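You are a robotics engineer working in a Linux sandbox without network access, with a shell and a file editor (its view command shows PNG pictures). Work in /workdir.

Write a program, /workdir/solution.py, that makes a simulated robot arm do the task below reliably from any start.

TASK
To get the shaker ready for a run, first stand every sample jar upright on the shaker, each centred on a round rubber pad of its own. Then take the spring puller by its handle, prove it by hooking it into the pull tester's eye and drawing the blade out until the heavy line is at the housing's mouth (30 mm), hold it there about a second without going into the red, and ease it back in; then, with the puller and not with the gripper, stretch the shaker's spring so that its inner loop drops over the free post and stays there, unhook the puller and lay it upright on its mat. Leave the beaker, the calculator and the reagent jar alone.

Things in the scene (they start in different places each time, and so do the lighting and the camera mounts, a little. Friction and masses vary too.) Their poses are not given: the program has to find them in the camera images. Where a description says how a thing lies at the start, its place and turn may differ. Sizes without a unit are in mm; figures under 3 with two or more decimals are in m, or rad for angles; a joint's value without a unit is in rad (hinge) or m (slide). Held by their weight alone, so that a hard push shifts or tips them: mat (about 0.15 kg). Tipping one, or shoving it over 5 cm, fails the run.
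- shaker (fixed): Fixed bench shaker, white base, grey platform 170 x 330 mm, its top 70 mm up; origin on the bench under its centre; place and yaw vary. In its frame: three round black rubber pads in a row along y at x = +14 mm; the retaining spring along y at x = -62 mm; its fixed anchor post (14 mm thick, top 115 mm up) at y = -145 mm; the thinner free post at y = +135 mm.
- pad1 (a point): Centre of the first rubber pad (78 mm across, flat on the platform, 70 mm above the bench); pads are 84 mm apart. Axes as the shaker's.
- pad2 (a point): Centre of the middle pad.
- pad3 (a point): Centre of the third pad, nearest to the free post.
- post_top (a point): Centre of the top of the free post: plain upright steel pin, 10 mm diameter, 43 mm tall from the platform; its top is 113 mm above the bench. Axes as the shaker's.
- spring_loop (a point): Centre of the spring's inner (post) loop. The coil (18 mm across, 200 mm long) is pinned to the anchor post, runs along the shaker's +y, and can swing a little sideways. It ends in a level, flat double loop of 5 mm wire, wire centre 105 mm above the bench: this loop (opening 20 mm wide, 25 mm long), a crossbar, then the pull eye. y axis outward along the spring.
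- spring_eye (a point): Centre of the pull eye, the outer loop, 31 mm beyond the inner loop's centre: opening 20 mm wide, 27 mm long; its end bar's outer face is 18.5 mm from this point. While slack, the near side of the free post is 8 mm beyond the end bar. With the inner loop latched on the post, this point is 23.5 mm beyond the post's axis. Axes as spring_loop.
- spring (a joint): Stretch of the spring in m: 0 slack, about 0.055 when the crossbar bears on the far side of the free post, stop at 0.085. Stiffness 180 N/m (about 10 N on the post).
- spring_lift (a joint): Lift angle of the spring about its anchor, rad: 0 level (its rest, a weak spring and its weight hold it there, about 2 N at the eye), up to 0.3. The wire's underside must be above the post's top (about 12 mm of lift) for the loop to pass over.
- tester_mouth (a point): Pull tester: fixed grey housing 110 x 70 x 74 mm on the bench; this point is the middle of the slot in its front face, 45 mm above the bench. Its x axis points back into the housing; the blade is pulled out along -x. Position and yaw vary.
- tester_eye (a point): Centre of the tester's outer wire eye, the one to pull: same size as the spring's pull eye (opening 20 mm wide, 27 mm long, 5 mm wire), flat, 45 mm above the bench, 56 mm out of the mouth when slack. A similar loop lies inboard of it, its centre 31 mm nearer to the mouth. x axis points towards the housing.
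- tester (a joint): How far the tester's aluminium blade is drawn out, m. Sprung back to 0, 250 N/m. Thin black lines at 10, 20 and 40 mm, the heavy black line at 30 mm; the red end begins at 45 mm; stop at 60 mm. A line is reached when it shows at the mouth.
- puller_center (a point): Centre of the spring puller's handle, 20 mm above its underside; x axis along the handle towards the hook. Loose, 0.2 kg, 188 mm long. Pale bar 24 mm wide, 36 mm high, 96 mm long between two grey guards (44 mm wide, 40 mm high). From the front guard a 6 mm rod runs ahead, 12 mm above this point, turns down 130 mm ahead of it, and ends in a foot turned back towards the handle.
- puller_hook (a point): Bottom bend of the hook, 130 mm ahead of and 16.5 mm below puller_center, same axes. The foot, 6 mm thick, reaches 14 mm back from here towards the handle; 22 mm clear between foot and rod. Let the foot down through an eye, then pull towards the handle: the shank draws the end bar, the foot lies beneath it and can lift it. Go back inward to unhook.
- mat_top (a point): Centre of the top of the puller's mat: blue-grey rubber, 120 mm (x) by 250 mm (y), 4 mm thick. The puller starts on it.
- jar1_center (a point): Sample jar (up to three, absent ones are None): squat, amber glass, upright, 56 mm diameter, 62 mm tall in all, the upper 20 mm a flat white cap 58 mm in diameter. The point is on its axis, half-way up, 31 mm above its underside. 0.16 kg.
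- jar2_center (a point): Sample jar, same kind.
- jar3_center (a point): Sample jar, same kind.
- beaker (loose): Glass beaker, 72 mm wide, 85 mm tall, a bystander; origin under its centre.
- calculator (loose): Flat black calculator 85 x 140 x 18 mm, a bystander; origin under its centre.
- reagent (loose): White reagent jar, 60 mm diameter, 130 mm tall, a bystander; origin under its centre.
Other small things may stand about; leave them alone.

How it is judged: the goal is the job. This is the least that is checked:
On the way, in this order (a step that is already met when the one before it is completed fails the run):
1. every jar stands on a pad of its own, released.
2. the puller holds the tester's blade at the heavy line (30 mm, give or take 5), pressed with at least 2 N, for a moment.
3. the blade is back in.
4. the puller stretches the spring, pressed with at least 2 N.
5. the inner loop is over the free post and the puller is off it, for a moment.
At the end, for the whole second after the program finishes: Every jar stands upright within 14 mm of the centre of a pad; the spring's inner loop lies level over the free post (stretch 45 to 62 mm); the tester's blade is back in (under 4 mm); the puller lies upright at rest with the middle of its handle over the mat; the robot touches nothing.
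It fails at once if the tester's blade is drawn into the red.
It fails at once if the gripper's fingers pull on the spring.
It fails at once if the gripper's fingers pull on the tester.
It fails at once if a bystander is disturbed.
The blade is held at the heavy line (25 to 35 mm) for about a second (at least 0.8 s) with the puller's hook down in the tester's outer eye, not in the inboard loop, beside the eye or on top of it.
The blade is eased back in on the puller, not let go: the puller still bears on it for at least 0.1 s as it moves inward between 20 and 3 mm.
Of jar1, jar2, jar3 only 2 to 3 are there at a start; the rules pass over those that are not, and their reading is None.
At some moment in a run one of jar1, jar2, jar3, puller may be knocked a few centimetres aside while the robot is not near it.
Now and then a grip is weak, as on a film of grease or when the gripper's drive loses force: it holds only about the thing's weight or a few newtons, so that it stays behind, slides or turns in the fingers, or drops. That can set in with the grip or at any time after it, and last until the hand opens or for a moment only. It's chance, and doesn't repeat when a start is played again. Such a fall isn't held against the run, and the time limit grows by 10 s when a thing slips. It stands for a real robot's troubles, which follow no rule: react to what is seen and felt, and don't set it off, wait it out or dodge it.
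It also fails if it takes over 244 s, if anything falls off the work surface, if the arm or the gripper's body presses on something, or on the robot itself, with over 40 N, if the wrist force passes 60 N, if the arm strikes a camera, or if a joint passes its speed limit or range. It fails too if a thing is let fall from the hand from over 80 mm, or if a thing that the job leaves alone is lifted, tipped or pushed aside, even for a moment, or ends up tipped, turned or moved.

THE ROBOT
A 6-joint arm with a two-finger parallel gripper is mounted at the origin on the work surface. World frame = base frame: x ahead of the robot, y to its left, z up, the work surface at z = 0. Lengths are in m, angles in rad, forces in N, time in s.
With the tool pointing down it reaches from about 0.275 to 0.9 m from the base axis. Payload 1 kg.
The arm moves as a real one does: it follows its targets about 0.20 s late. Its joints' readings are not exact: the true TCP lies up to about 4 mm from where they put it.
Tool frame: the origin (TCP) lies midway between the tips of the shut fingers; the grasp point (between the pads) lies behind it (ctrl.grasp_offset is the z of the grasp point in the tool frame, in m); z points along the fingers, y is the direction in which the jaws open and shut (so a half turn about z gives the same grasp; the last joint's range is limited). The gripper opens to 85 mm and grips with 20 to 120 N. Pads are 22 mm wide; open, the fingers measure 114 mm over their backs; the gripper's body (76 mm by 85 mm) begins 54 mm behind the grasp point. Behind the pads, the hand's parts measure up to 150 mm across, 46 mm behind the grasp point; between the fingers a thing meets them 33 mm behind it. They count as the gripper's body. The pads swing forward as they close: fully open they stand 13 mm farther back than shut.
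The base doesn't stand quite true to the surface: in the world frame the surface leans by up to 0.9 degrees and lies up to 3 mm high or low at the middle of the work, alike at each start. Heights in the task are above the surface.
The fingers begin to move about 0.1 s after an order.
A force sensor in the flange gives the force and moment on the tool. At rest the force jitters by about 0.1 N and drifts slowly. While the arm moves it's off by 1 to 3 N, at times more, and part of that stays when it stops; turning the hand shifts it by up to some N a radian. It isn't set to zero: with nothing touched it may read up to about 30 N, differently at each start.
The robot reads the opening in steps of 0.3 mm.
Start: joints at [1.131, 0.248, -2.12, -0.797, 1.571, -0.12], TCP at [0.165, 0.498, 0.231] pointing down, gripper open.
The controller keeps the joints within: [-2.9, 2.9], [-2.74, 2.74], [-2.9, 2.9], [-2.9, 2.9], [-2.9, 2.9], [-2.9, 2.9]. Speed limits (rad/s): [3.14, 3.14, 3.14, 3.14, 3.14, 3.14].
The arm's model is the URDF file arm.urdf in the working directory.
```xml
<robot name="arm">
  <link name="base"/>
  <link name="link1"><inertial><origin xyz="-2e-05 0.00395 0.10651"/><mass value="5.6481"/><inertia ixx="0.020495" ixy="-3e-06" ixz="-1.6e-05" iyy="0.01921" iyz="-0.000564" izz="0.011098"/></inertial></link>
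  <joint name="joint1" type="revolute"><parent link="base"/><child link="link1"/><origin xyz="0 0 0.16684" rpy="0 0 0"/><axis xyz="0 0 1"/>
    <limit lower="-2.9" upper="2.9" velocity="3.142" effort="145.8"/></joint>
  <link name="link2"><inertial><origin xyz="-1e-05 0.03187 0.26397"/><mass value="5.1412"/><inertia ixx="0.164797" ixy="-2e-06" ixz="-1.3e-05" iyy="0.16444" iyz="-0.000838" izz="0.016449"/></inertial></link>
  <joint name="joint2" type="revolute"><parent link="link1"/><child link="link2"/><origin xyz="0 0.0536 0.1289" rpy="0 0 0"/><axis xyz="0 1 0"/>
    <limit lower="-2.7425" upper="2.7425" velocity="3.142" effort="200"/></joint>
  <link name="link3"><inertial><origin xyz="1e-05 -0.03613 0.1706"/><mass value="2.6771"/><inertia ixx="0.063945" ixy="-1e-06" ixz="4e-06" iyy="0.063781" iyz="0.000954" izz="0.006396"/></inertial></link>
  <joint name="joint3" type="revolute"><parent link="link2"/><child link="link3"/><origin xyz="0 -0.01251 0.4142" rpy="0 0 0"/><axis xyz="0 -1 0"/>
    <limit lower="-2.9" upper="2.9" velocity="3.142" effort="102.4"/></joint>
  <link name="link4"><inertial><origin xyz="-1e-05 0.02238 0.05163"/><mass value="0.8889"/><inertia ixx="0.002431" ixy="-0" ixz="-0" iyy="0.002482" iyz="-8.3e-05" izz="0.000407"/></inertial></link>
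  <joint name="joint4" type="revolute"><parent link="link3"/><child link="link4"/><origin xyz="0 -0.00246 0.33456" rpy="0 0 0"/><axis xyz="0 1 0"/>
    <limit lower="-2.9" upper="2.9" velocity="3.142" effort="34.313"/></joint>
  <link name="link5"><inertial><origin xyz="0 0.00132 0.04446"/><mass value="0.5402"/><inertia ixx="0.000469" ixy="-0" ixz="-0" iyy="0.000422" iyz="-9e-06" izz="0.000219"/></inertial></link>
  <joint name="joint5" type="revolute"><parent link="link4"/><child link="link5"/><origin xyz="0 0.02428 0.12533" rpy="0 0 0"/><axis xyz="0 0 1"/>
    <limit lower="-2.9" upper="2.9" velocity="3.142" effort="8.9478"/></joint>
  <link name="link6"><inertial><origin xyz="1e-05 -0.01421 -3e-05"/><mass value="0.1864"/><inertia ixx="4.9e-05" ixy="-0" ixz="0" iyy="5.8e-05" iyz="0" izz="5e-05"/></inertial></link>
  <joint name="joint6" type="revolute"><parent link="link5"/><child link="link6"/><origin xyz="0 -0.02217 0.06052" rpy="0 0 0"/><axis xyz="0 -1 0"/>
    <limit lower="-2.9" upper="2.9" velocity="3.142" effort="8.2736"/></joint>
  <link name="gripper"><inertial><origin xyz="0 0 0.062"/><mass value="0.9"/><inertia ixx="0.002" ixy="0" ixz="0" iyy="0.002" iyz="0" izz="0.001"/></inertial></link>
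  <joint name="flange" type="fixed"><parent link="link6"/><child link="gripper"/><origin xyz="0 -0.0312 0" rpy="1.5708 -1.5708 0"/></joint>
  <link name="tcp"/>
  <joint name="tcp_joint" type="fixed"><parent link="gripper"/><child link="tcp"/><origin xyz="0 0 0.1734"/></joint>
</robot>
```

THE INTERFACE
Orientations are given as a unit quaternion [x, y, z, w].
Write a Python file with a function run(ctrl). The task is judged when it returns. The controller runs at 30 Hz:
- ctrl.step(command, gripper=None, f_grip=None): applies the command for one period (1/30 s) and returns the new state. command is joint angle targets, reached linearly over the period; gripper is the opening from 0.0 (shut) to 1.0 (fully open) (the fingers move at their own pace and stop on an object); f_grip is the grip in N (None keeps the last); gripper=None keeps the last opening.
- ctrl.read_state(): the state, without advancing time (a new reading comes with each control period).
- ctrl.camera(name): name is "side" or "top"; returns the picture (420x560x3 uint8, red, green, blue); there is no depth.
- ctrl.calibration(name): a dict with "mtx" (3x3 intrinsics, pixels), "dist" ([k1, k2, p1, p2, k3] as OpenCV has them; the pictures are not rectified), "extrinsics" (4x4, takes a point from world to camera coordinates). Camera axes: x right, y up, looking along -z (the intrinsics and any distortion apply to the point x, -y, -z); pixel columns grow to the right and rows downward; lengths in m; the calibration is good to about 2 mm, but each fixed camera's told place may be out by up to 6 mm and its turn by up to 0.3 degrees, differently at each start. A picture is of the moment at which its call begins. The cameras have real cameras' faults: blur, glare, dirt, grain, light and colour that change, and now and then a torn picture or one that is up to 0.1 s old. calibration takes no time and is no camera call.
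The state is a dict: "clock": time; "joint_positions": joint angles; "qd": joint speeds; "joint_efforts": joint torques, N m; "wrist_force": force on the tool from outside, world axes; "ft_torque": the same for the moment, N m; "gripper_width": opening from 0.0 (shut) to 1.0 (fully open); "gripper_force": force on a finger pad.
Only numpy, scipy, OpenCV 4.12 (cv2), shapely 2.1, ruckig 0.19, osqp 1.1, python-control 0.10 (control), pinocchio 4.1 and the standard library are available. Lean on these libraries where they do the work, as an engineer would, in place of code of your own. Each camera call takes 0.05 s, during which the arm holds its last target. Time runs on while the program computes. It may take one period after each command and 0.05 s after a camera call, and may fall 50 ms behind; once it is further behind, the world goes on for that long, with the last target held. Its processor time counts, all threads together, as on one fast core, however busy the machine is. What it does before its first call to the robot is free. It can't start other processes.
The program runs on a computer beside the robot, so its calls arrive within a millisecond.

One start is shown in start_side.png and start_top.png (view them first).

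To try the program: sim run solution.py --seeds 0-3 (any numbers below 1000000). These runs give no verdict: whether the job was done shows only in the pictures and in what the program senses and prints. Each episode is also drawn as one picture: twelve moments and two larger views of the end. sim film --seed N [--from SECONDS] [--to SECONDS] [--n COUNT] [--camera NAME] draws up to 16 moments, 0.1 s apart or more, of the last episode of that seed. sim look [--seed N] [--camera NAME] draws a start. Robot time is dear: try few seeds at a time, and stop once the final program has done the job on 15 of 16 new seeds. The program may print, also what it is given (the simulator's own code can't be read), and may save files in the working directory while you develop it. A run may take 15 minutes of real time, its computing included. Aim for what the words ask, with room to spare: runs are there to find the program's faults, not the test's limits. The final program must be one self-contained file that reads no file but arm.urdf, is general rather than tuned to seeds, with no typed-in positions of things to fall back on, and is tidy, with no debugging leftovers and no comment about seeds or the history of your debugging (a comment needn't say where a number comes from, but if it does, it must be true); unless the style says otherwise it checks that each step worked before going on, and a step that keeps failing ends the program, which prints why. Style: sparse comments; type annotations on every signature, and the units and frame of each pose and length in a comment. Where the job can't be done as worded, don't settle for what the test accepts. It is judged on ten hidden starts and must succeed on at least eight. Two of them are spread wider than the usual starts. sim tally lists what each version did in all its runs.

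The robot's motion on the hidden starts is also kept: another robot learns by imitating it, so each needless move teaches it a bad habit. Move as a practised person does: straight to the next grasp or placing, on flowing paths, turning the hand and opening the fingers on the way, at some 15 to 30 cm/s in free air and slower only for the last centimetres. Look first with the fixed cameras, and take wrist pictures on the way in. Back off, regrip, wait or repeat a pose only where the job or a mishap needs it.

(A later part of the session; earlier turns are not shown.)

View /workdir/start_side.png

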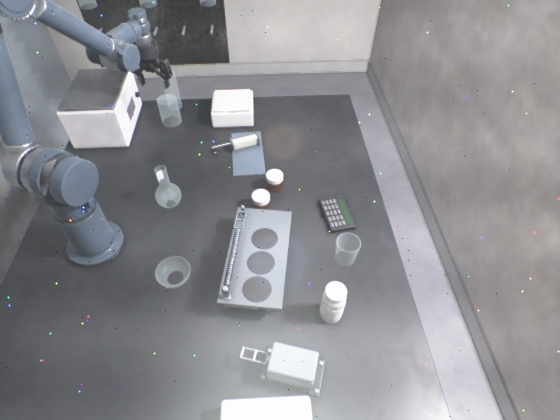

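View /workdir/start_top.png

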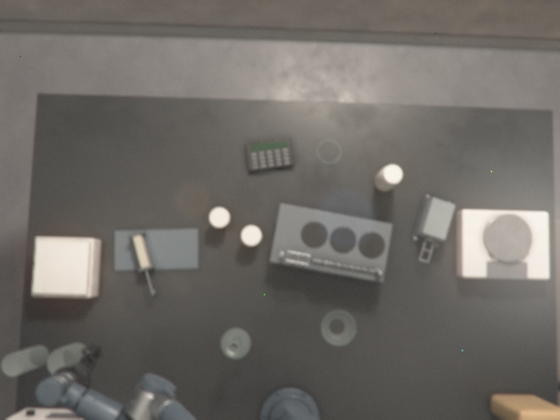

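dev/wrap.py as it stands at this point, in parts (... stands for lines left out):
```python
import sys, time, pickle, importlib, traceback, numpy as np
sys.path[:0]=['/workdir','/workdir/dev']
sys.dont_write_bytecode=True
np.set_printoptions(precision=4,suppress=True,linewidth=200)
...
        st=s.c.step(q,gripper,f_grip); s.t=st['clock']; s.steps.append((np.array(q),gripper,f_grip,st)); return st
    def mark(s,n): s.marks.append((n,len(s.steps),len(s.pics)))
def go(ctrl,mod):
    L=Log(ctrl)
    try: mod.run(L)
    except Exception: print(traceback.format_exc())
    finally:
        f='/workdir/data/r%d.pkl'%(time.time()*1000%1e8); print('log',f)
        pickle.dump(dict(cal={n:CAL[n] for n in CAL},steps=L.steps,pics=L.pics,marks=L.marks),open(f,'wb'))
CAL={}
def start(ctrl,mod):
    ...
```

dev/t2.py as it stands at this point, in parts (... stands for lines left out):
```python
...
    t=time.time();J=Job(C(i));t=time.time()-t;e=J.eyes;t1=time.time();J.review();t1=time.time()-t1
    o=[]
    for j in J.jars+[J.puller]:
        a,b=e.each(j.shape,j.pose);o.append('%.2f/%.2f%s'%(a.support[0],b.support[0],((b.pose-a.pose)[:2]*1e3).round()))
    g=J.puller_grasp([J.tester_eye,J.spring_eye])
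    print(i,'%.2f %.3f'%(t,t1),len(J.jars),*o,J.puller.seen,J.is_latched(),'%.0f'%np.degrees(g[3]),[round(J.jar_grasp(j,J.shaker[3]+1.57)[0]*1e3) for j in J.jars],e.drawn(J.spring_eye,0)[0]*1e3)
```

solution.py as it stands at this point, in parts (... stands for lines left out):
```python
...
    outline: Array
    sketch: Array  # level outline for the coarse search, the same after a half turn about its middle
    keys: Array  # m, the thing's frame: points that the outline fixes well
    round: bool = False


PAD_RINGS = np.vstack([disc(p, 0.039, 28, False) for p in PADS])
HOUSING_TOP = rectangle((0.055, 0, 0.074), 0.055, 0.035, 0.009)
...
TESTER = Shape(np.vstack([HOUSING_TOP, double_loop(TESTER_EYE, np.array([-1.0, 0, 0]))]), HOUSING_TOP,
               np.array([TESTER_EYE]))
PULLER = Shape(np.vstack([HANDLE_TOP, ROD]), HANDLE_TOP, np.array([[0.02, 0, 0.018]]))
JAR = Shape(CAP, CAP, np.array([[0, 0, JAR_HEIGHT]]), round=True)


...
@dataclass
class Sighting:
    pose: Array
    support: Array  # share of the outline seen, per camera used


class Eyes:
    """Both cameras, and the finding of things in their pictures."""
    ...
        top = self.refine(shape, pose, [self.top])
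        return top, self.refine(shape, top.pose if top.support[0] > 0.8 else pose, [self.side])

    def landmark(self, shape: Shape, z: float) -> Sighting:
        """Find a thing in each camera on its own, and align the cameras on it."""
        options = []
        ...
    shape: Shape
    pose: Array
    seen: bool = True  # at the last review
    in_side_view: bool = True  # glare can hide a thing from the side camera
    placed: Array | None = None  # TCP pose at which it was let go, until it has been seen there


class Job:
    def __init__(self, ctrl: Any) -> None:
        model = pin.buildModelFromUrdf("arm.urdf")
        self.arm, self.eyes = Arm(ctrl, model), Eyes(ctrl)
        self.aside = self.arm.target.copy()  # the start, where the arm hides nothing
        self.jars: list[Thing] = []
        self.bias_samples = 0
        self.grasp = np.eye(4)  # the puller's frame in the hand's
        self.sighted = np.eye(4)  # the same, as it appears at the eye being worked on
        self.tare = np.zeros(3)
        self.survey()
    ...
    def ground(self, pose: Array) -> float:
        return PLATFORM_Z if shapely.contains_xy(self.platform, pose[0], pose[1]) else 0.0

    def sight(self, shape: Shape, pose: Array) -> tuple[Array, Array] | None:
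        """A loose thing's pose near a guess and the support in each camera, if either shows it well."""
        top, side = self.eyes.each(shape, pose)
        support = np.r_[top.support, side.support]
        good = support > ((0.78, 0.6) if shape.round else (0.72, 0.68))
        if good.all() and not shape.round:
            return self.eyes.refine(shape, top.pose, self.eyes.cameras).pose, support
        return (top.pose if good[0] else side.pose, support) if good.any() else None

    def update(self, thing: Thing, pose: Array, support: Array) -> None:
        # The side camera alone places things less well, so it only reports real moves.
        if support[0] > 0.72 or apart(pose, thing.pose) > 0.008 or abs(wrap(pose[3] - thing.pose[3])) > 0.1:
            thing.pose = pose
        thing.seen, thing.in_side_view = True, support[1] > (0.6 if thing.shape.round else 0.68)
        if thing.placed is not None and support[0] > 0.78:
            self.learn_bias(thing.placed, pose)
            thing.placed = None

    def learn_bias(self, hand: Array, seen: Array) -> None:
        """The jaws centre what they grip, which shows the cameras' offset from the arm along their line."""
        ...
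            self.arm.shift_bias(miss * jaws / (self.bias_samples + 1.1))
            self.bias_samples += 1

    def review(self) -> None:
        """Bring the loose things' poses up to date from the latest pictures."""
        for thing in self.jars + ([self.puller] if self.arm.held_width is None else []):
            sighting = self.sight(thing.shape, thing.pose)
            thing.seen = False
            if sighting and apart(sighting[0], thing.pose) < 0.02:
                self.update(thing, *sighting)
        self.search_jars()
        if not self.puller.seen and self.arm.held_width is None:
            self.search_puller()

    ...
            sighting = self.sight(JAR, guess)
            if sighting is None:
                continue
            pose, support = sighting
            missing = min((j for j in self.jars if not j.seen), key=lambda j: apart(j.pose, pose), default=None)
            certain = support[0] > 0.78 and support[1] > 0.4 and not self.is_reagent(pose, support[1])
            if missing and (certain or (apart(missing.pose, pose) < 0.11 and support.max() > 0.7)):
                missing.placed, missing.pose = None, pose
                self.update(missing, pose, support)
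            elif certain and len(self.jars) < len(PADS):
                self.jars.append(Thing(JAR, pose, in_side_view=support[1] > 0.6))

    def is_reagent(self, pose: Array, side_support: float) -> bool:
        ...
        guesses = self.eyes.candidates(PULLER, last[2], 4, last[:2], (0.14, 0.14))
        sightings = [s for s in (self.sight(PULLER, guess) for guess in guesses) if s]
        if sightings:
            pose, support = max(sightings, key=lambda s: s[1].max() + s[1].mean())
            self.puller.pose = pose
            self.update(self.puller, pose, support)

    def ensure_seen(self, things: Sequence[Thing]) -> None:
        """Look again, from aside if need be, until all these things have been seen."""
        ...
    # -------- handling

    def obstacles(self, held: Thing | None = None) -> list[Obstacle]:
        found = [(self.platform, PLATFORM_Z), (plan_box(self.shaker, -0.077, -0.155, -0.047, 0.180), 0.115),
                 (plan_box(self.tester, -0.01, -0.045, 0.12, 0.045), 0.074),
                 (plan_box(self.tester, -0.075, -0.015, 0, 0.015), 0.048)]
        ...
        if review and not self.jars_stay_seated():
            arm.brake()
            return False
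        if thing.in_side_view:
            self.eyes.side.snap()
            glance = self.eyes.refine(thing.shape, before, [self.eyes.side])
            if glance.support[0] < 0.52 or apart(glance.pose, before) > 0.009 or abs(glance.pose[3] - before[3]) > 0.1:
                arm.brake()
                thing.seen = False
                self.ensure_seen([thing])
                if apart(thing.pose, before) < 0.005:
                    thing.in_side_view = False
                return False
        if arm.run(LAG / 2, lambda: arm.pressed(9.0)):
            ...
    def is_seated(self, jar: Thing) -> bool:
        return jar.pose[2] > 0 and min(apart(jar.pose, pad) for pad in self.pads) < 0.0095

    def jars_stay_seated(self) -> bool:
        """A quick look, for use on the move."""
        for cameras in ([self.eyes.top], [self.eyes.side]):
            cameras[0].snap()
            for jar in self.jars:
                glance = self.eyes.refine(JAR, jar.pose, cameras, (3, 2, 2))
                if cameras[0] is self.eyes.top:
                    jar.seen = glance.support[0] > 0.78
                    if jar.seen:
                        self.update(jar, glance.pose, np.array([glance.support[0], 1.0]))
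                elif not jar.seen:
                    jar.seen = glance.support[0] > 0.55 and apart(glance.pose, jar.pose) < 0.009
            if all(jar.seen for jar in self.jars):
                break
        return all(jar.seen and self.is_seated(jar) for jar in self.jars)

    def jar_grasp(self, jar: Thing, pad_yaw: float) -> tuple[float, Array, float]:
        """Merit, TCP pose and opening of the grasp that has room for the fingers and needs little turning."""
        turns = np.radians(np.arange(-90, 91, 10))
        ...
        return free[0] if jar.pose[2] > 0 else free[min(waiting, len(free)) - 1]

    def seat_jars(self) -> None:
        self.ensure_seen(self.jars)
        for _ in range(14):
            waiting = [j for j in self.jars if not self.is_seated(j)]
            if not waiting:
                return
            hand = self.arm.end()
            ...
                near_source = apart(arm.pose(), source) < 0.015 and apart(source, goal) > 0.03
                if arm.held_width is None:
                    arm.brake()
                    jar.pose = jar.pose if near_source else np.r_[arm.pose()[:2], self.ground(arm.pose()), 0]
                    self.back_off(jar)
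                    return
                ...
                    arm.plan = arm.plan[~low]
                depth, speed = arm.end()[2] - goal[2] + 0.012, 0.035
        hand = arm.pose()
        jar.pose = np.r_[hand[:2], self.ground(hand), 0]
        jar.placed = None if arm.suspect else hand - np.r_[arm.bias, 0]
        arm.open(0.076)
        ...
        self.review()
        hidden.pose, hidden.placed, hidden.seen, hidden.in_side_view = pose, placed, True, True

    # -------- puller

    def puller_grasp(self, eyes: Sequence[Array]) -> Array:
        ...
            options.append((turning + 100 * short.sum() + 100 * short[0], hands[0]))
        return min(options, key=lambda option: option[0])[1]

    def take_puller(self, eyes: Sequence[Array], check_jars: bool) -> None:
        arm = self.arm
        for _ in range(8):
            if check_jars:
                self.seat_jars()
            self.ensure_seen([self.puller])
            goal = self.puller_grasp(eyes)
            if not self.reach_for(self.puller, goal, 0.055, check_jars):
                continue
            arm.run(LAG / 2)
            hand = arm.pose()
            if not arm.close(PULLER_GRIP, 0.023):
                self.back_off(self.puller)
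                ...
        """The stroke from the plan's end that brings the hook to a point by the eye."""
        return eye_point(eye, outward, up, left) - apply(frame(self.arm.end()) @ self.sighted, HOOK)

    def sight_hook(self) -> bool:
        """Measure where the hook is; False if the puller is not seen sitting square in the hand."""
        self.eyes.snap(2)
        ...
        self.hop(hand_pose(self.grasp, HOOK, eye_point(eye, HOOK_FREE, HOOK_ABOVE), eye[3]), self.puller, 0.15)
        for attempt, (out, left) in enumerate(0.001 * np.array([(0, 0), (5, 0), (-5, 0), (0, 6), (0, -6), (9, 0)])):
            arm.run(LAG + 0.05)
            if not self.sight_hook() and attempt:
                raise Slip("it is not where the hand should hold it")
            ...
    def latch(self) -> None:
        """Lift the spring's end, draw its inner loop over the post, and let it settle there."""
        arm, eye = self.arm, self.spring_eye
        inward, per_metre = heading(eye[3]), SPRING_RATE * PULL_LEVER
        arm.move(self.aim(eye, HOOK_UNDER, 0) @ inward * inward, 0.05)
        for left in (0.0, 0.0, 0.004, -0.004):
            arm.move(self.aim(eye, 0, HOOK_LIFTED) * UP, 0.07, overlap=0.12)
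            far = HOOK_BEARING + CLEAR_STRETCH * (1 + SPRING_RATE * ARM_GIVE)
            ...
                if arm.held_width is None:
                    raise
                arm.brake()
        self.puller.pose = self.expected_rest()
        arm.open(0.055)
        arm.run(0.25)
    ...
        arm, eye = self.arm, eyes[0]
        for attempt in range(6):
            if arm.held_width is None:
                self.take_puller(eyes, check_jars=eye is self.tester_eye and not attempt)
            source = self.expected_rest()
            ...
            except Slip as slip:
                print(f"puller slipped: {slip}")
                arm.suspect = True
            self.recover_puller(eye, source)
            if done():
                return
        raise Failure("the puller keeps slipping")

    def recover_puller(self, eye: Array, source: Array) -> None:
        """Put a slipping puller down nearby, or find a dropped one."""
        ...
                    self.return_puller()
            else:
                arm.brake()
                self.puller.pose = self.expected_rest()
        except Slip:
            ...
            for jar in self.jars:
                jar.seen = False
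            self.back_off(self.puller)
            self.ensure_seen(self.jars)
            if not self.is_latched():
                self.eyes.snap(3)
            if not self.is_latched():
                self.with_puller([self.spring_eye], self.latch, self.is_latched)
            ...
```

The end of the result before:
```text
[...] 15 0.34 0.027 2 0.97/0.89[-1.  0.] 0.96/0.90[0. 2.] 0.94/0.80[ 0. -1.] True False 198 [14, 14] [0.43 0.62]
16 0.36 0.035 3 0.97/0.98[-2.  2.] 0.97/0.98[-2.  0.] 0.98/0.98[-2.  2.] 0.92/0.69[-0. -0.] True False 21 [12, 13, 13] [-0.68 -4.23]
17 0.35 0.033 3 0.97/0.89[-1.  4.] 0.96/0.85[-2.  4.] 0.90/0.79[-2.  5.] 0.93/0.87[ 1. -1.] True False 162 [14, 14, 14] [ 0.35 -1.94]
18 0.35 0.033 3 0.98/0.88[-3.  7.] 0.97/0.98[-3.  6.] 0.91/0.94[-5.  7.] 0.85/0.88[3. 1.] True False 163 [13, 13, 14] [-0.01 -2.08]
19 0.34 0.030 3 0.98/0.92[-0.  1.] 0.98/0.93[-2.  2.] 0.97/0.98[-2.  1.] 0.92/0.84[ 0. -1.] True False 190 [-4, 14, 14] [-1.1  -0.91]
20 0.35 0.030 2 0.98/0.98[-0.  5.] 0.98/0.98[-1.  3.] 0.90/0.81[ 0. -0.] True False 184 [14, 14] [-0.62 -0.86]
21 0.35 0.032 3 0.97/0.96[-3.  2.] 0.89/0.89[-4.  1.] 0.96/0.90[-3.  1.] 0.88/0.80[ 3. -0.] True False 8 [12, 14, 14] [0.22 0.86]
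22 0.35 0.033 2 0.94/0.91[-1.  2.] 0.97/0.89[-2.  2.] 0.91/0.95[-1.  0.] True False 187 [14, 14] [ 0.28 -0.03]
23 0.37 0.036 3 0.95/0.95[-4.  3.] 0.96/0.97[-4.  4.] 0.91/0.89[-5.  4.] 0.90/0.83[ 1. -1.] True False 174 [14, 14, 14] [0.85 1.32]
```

```bash
cd /workdir; python3 - <<'E'
s=open('solution.py').read()
def rep(a,b,n=1):
    global s
    assert s.count(a)==n,(a,s.count(a)); s=s.replace(a,b)
rep('''    in_side_view: bool = True  # glare can hide a thing from the side camera
''','''    side_pose: Array | None = None  # as the side camera alone places it; None if glare hides it there
''')
rep('''    def sight(self, shape: Shape, pose: Array) -> tuple[Array, Array] | None:
        """A loose thing's pose near a guess and the support in each camera, if either shows it well."""
        top, side = self.eyes.each(shape, pose)
        support = np.r_[top.support, side.support]
        good = support > ((0.78, 0.6) if shape.round else (0.72, 0.68))
        if good.all() and not shape.round:
            return self.eyes.refine(shape, top.pose, self.eyes.cameras).pose, support
        return (top.pose if good[0] else side.pose, support) if good.any() else None

    def update(self, thing: Thing, pose: Array, support: Array) -> None:
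        # The side camera alone places things less well, so it only reports real moves.
        if support[0] > 0.72 or apart(pose, thing.pose) > 0.008 or abs(wrap(pose[3] - thing.pose[3])) > 0.1:
            thing.pose = pose
        thing.seen, thing.in_side_view = True, support[1] > (0.6 if thing.shape.round else 0.68)
        if thing.placed is not None and support[0] > 0.78:
            self.learn_bias(thing.placed, pose)
            thing.placed = None
''','''    def sight(self, shape: Shape, guess: Array) -> Sighting | None:
        """A loose thing near a guess, if either camera shows it well."""
        top = self.eyes.refine(shape, guess, [self.eyes.top])
        by_top = top.support[0] > shape.enough[0]
        side = self.eyes.refine(shape, top.pose if by_top else guess, [self.eyes.side])
        by_side = side.support[0] > shape.enough[1]
        if not (by_top or by_side):
            return None
        pose = top.pose if by_top else side.pose
        if by_top and by_side and not shape.round:
            pose = self.eyes.refine(shape, pose, self.eyes.cameras).pose
        return Sighting(pose, np.r_[top.support, side.support], side.pose if by_side else None)

    def update(self, thing: Thing, sighting: Sighting) -> None:
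        by_top = sighting.support[0] > thing.shape.enough[0]
        # The side camera alone places things less well, so it only reports real moves.
        if by_top or thing.has_moved(sighting.pose):
            thing.pose = sighting.pose
        thing.seen, thing.side_pose = True, sighting.side_pose
        if by_top and thing.placed is not None:
            self.learn_bias(thing.placed, sighting.pose)
            thing.placed = None
''')
rep('''    placed: Array | None = None  # TCP pose at which it was let go, until it has been seen there
''','''    placed: Array | None = None  # TCP pose at which it was let go, until it has been seen there

    def has_moved(self, side_pose: Array) -> bool:
        before, slack = (self.pose, 0.012) if self.side_pose is None else (self.side_pose, 0.006)
        return apart(side_pose, before) > slack or abs(wrap(side_pose[3] - before[3])) > 0.08

    def lose(self, guess: Array) -> None:
        self.pose, self.seen, self.side_pose, self.placed = guess, False, None, None
''')
rep('''    support: Array  # share of the outline seen, per camera used
''','''    support: Array  # share of the outline seen, per camera used
    side_pose: Array | None = None
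''')
rep('''    round: bool = False
''','''    round: bool = False
    enough: tuple[float, float] = (0.72, 0.68)  # support at which the top or the side camera alone is believed
''')
rep("round=True)","round=True, enough=(0.78, 0.6))")
a=s.index("    def each(");b=s.index("    def landmark(");s=s[:a]+s[b:]
rep('''            if sighting and apart(sighting[0], thing.pose) < 0.02:
                self.update(thing, *sighting)
''','''            if sighting and apart(sighting.pose, thing.pose) < 0.02:
                self.update(thing, sighting)
''')
rep("            pose, support = sighting\n","            pose, support = sighting.pose, sighting.support\n")
rep("certain = support[0] > 0.78 and","certain = support[0] > JAR.enough[0] and")
rep('''                missing.placed, missing.pose = None, pose
                self.update(missing, pose, support)
''','''                missing.lose(pose)
                self.update(missing, sighting)
''')
rep("Thing(JAR, pose, in_side_view=support[1] > 0.6)","Thing(JAR, pose, side_pose=sighting.side_pose)")
rep('''            pose, support = max(sightings, key=lambda s: s[1].max() + s[1].mean())
            self.puller.pose = pose
            self.update(self.puller, pose, support)
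''','''            best = max(sightings, key=lambda s: s.support.max() + s.support.mean())
            self.puller.lose(best.pose)
            self.update(self.puller, best)
''')
rep('''        if thing.in_side_view:
            self.eyes.side.snap()
            glance = self.eyes.refine(thing.shape, before, [self.eyes.side])
            if glance.support[0] < 0.52 or apart(glance.pose, before) > 0.009 or abs(glance.pose[3] - before[3]) > 0.1:
''','''        if thing.side_pose is not None:
            self.eyes.side.snap()
            glance = self.eyes.refine(thing.shape, thing.side_pose, [self.eyes.side], (3, 2, 2))
            if glance.support[0] < thing.shape.enough[1] - 0.12 or thing.has_moved(glance.pose):
''')
rep("thing.in_side_view = False","thing.side_pose = None")
a=s.index("    def jars_stay_seated");b=s.index("    def jar_grasp(")
s=s[:a]+'''    def jars_stay_seated(self) -> bool:
        """A quick look, for use on the move."""
        self.eyes.top.snap()
        for jar in self.jars:
            glance = self.eyes.refine(JAR, jar.pose, [self.eyes.top], (3, 2, 2))
            jar.seen = False
            if glance.support[0] > JAR.enough[0]:
                self.update(jar, glance)
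        hidden = [jar for jar in self.jars if not jar.seen]
        if hidden:
            self.eyes.side.snap()
        for jar in hidden:
            glance = self.eyes.refine(JAR, jar.pose, [self.eyes.side], (3, 2, 2))
            jar.seen = glance.support[0] > JAR.enough[1] and not jar.has_moved(glance.pose)
        return all(jar.seen and self.is_seated(jar) for jar in self.jars)

'''+s[b:]
rep("jar.pose = jar.pose if near_source else np.r_[arm.pose()[:2], self.ground(arm.pose()), 0]","jar.lose(jar.pose if near_source else np.r_[arm.pose()[:2], self.ground(arm.pose()), 0])")
a=s.index("        jar.pose = np.r_[hand[:2], self.ground(hand), 0]");b=s.index("    # -------- puller")
s=s[:a]+'''        jar.lose(np.r_[hand[:2], self.ground(hand), 0])
        arm.open(0.076)
        arm.run(0.1)
        self.eyes.snap()
        self.review(hidden=jar)
        if arm.suspect:
            self.back_off(jar)
        else:
            jar.placed = hand - np.r_[arm.bias, 0]

'''+s[b:]
rep('''    def review(self) -> None:
        """Bring the loose things' poses up to date from the latest pictures."""
        for thing in self.jars + ([self.puller] if self.arm.held_width is None else []):
            sighting = self.sight(thing.shape, thing.pose)
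            thing.seen = False
''','''    def review(self, hidden: Thing | None = None) -> None:
        """Bring the loose things' poses up to date from the latest pictures, but for one that the hand hides."""
        for thing in self.jars + [self.puller]:
            sighting = None if thing is hidden else self.sight(thing.shape, thing.pose)
            thing.seen = thing is hidden
''')
rep("if not self.puller.seen and self.arm.held_width is None:","if not self.puller.seen:")
s=s.replace("self.puller.pose = self.expected_rest()","self.puller.lose(self.expected_rest())")
rep("-0.047, 0.180)","-0.047, self.spring_end)")
rep("        self.bias_samples = 0\n","        self.bias_samples = 0\n        self.spring_end = 0.142  # m, shaker frame: how far along y the spring and its post may reach\n")
rep("        inward, per_metre = heading(eye[3]), SPRING_RATE * PULL_LEVER\n","        inward, per_metre = heading(eye[3]), SPRING_RATE * PULL_LEVER\n        self.spring_end = SPRING_EYE[1] + LATCHED_STRETCH + 0.02\n")
rep('''        self.ensure_seen(self.jars)
        for _ in range(14):
            waiting = [j for j in self.jars if not self.is_seated(j)]
''','''        for _ in range(14):
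            waiting = [j for j in self.jars if not self.is_seated(j)]
''')
rep('''            if not self.reach_for(self.puller, goal, 0.055, check_jars):
                continue
''','''            if not self.reach_for(self.puller, goal, 0.055, check_jars):
                self.ensure_seen(self.jars if check_jars else [])
                continue
''')
rep('''            self.ensure_seen([self.puller])
            goal =''','''            goal =''')
rep('''        if thing.side_pose is not None:
            self.eyes.side.snap()
            glance = self.eyes.refine(thing.shape, thing.side_pose, [self.eyes.side], (3, 2, 2))
''','''        if thing.side_pose is not None or not thing.seen:
            self.eyes.side.snap()
            guess = thing.pose if thing.side_pose is None else thing.side_pose
            glance = self.eyes.refine(thing.shape, guess, [self.eyes.side], (3, 2, 2))
''')
open('solution.py','w').write(s)
E
cat > dev/r.py <<'E'
import sys; sys.path.insert(0,'/workdir/dev')
import wrap, numpy as np
import solution as S
def mm(v): return (np.asarray(v)*1e3).round(1)
def trace(cls,name,show=None,quiet=False):
    f=getattr(cls,name)
    def g(self,*a,**k):
        L=wrap.CUR[0]
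        L.mark(name)
        if not show and not quiet: print('%.1f %s'%(L.t,name))
        r=f(self,*a,**k)
        if show:
            m=show(self,r,*a)
            if m: print('%.1f %s'%(L.t,name),m)
        return r
    setattr(cls,name,g)
def sh(s,r,*a):
    wrap.CUR[0].extra.append(('hook',len(wrap.CUR[0].pics),s.arm.hand(),s.grasp.copy(),s.sighted.copy(),[c.matrix for c in s.eyes.cameras]))
    return '%s %s'%(r,mm(S.apply(np.linalg.inv(s.grasp)@s.sighted,S.HOOK)-S.HOOK))
trace(S.Job,'sight_hook',sh)
trace(S.Eyes,'drawn',lambda s,r,e,x,*a:'exp %.1f -> %s %.2f'%(x*1e3,mm(r[0]),r[1]) if x not in(0,.023) else None)
for n in('back_off','let_back','recover_puller'): trace(S.Job,n)
for n in('move_jar','hook_in','prove','latch','lift_out','lay_down','review'): trace(S.Job,n,quiet=True)
trace(S.Job,'reach_for',lambda s,r,t,*a:None if r else 'stopped short %s'%mm(t.pose))
trace(S.Job,'take_puller',lambda s,r,*a:'bias %s yaw %.0f'%(mm(s.arm.bias),np.degrees(s.arm.target[3])))
trace(S.Job,'survey',lambda s,r:'%d jars, shaker %s tester %s'%(len(s.jars),s.shaker.round(2),s.tester.round(2)))
trace(S.Job,'finish',lambda s,r:'jars off %s puller off %s'%([float(mm(min(S.apart(j.pose,p) for p in s.pads))) for j in s.jars],mm(S.apart(s.puller.pose,s.mat_spot))))
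def run(ctrl): wrap.start(ctrl,S)
E
sed -i 's/s.marks=\[\];/s.marks=[]; s.extra=[];/; s/    L=Log(ctrl)/    L=Log(ctrl); CUR[:]=[L]/; s/^CAL={}/CAL={};CUR=[]/; s/marks=L.marks)/marks=L.marks,extra=L.extra)/' dev/wrap.py
sed -i 's/a,b=e.each(j.shape,j.pose)/a,b=[e.refine(j.shape,j.pose,[c]) for c in e.cameras]/' dev/t2.py; python3 dev/t2.py | cut -c1-14 | tr '\n' ' '
sim run dev/r.py --seeds 0-3
```

```text
0 0.35 0.030 3 1 0.34 0.030 2 2 0.35 0.030 3 3 0.35 0.036 3 4 0.35 0.030 3 5 0.34 0.033 3 6 0.34 0.033 2 7 0.34 0.033 3 8 0.34 0.031 3 9 0.34 0.031 3 10 0.33 0.030  11 0.33 0.024  12 0.35 0.034  13 0.36 0.039  14 0.35 0.038  15 0.34 0.029  16 0.35 0.035  17 0.35 0.033  18 0.35 0.034  19 0.34 0.031  20 0.34 0.031  21 0.35 0.034  22 0.35 0.033  23 0.34 0.035  seed 0: ran (78.88 s, 0.36 s of it while the program computed)
  peaks (forces smoothed over 0.04 s; joint_speed as a share of its limit): {'wrist_N': 48.15, 'joint_speed': 0.54}
  printed:
    0.0 survey 3 jars, shaker [ 0.66 -0.11  0.   -0.55] tester [ 0.59 -0.39  0.   -0.37]
    28.0 take_puller bias [3.5 3.4 0. ] yaw 162
    32.2 sight_hook True [-0.9 -1.5  3.1]
    35.2 drawn exp 30.0 -> [28.4 -0.1] 0.97
    41.6 sight_hook True [ 0.7 -0.7  3.6]
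    45.8 drawn exp 60.3 -> [56.5  0.9] 0.92
    52.1 back_off
    53.6 drawn exp 55.0 -> [54.4 -2. ] 0.78
    53.6 drawn exp 55.0 -> [54.4 -2. ] 0.78
    56.5 back_off
    57.8 reach_for stopped short [ 610.1 -142.5   70.     0. ]
    58.8 back_off
    60.1 reach_for stopped short [ 610.1 -142.5   70.     0. ]
    70.9 back_off
    stopped: a jar or the puller is no longer to be seen standing upright
    log /workdir/data/r22991215.pkl
seed 1: ran (64.98 s, 0.32 s of it while the program computed)
  peaks (forces smoothed over 0.04 s; joint_speed as a share of its limit): {'wrist_N': 38.33, 'joint_speed': 0.56}
  printed:
    0.0 survey 3 jars, shaker [ 0.52 -0.04  0.   -0.14] tester [ 0.48 -0.39  0.   -0.28]
    jar slipped: the grip weakened
    20.7 back_off
    25.2 take_puller bias [-0.5  5.5  0. ] yaw 178
    29.5 sight_hook True [ 4.8 -1.9  1.8]
    32.5 drawn exp 29.9 -> [29. -0.] 0.87
    39.0 sight_hook True [ 0.5 -0.5  2. ]
    43.2 drawn exp 60.9 -> [58.7 -7.1] 0.52
    48.5 back_off
    49.9 drawn exp 55.0 -> [54.5 -5.3] 0.51
    49.9 drawn exp 55.0 -> [54.5 -5.3] 0.51
    57.5 back_off
    stopped: a jar or the puller is no longer to be seen standing upright
    log /workdir/data/r22987697.pkl
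seed 2: ran (71.19 s, 0.38 s of it while the program computed)
  peaks (forces smoothed over 0.04 s; joint_speed as a share of its limit): {'wrist_N': 22.31, 'joint_speed': 0.46}
  printed:
    0.0 survey 3 jars, shaker [ 0.51 -0.08  0.   -0.11] tester [ 0.57 -0.37  0.   -0.15]
    38.9 take_puller bias [9.6 5.6 0. ] yaw 182
    puller slipped: the grip weakened
    39.1 recover_puller
    41.3 back_off
    44.6 take_puller bias [9.5 6.8 0. ] yaw 182
    48.9 sight_hook True [-4.1 -1.8  3. ]
    52.0 drawn exp 30.2 -> [27.3 -0.2] 0.86
    52.7 drawn exp 32.9 -> [29.8 -0.2] 0.92
    59.0 sight_hook True [-0.7 -1.  -1.7]
    63.0 drawn exp 60.9 -> [62.1  0.6] 0.70
    68.3 back_off
    69.7 drawn exp 55.0 -> [55.6  0.4] 0.89
    69.7 drawn exp 55.0 -> [55.6  0.4] 0.89
    69.7 finish jars off [2.9, 3.2, 3.6] puller off 1.2
    done
    log /workdir/data/r22988930.pkl
seed 3: ran (55.21 s, 0.36 s of it while the program computed)
  peaks (forces smoothed over 0.04 s; joint_speed as a share of its limit): {'wrist_N': 20.31, 'joint_speed': 0.44}
  printed:
    0.0 survey 3 jars, shaker [ 0.52 -0.07  0.    0.04] tester [ 0.58 -0.37  0.   -0.09]
    27.4 take_puller bias [2.7 2.9 0. ] yaw 18
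    32.0 sight_hook True [-0.  -1.2  4.9]
    35.2 drawn exp 29.9 -> [28.5 -0.1] 0.93
    42.4 sight_hook True [-1.1  2.2  2.5]
    46.6 drawn exp 61.1 -> [59.2  1.2] 0.92
    52.3 back_off
    53.8 drawn exp 55.0 -> [54.3  1.4] 0.94
    53.8 drawn exp 55.0 -> [54.3  1.4] 0.94
    53.8 finish jars off [1.5, 5.8, 2.4] puller off 2.9
    done
    log /workdir/data/r22968919.pkl
seed 0 drawn, picture: /workdir/pics/film_36_0.png
seed 1 drawn, picture: /workdir/pics/film_36_1.png
seed 2 drawn, picture: /workdir/pics/film_36_2.png
seed 3 drawn, picture: /workdir/pics/film_36_3.png
4 run
```

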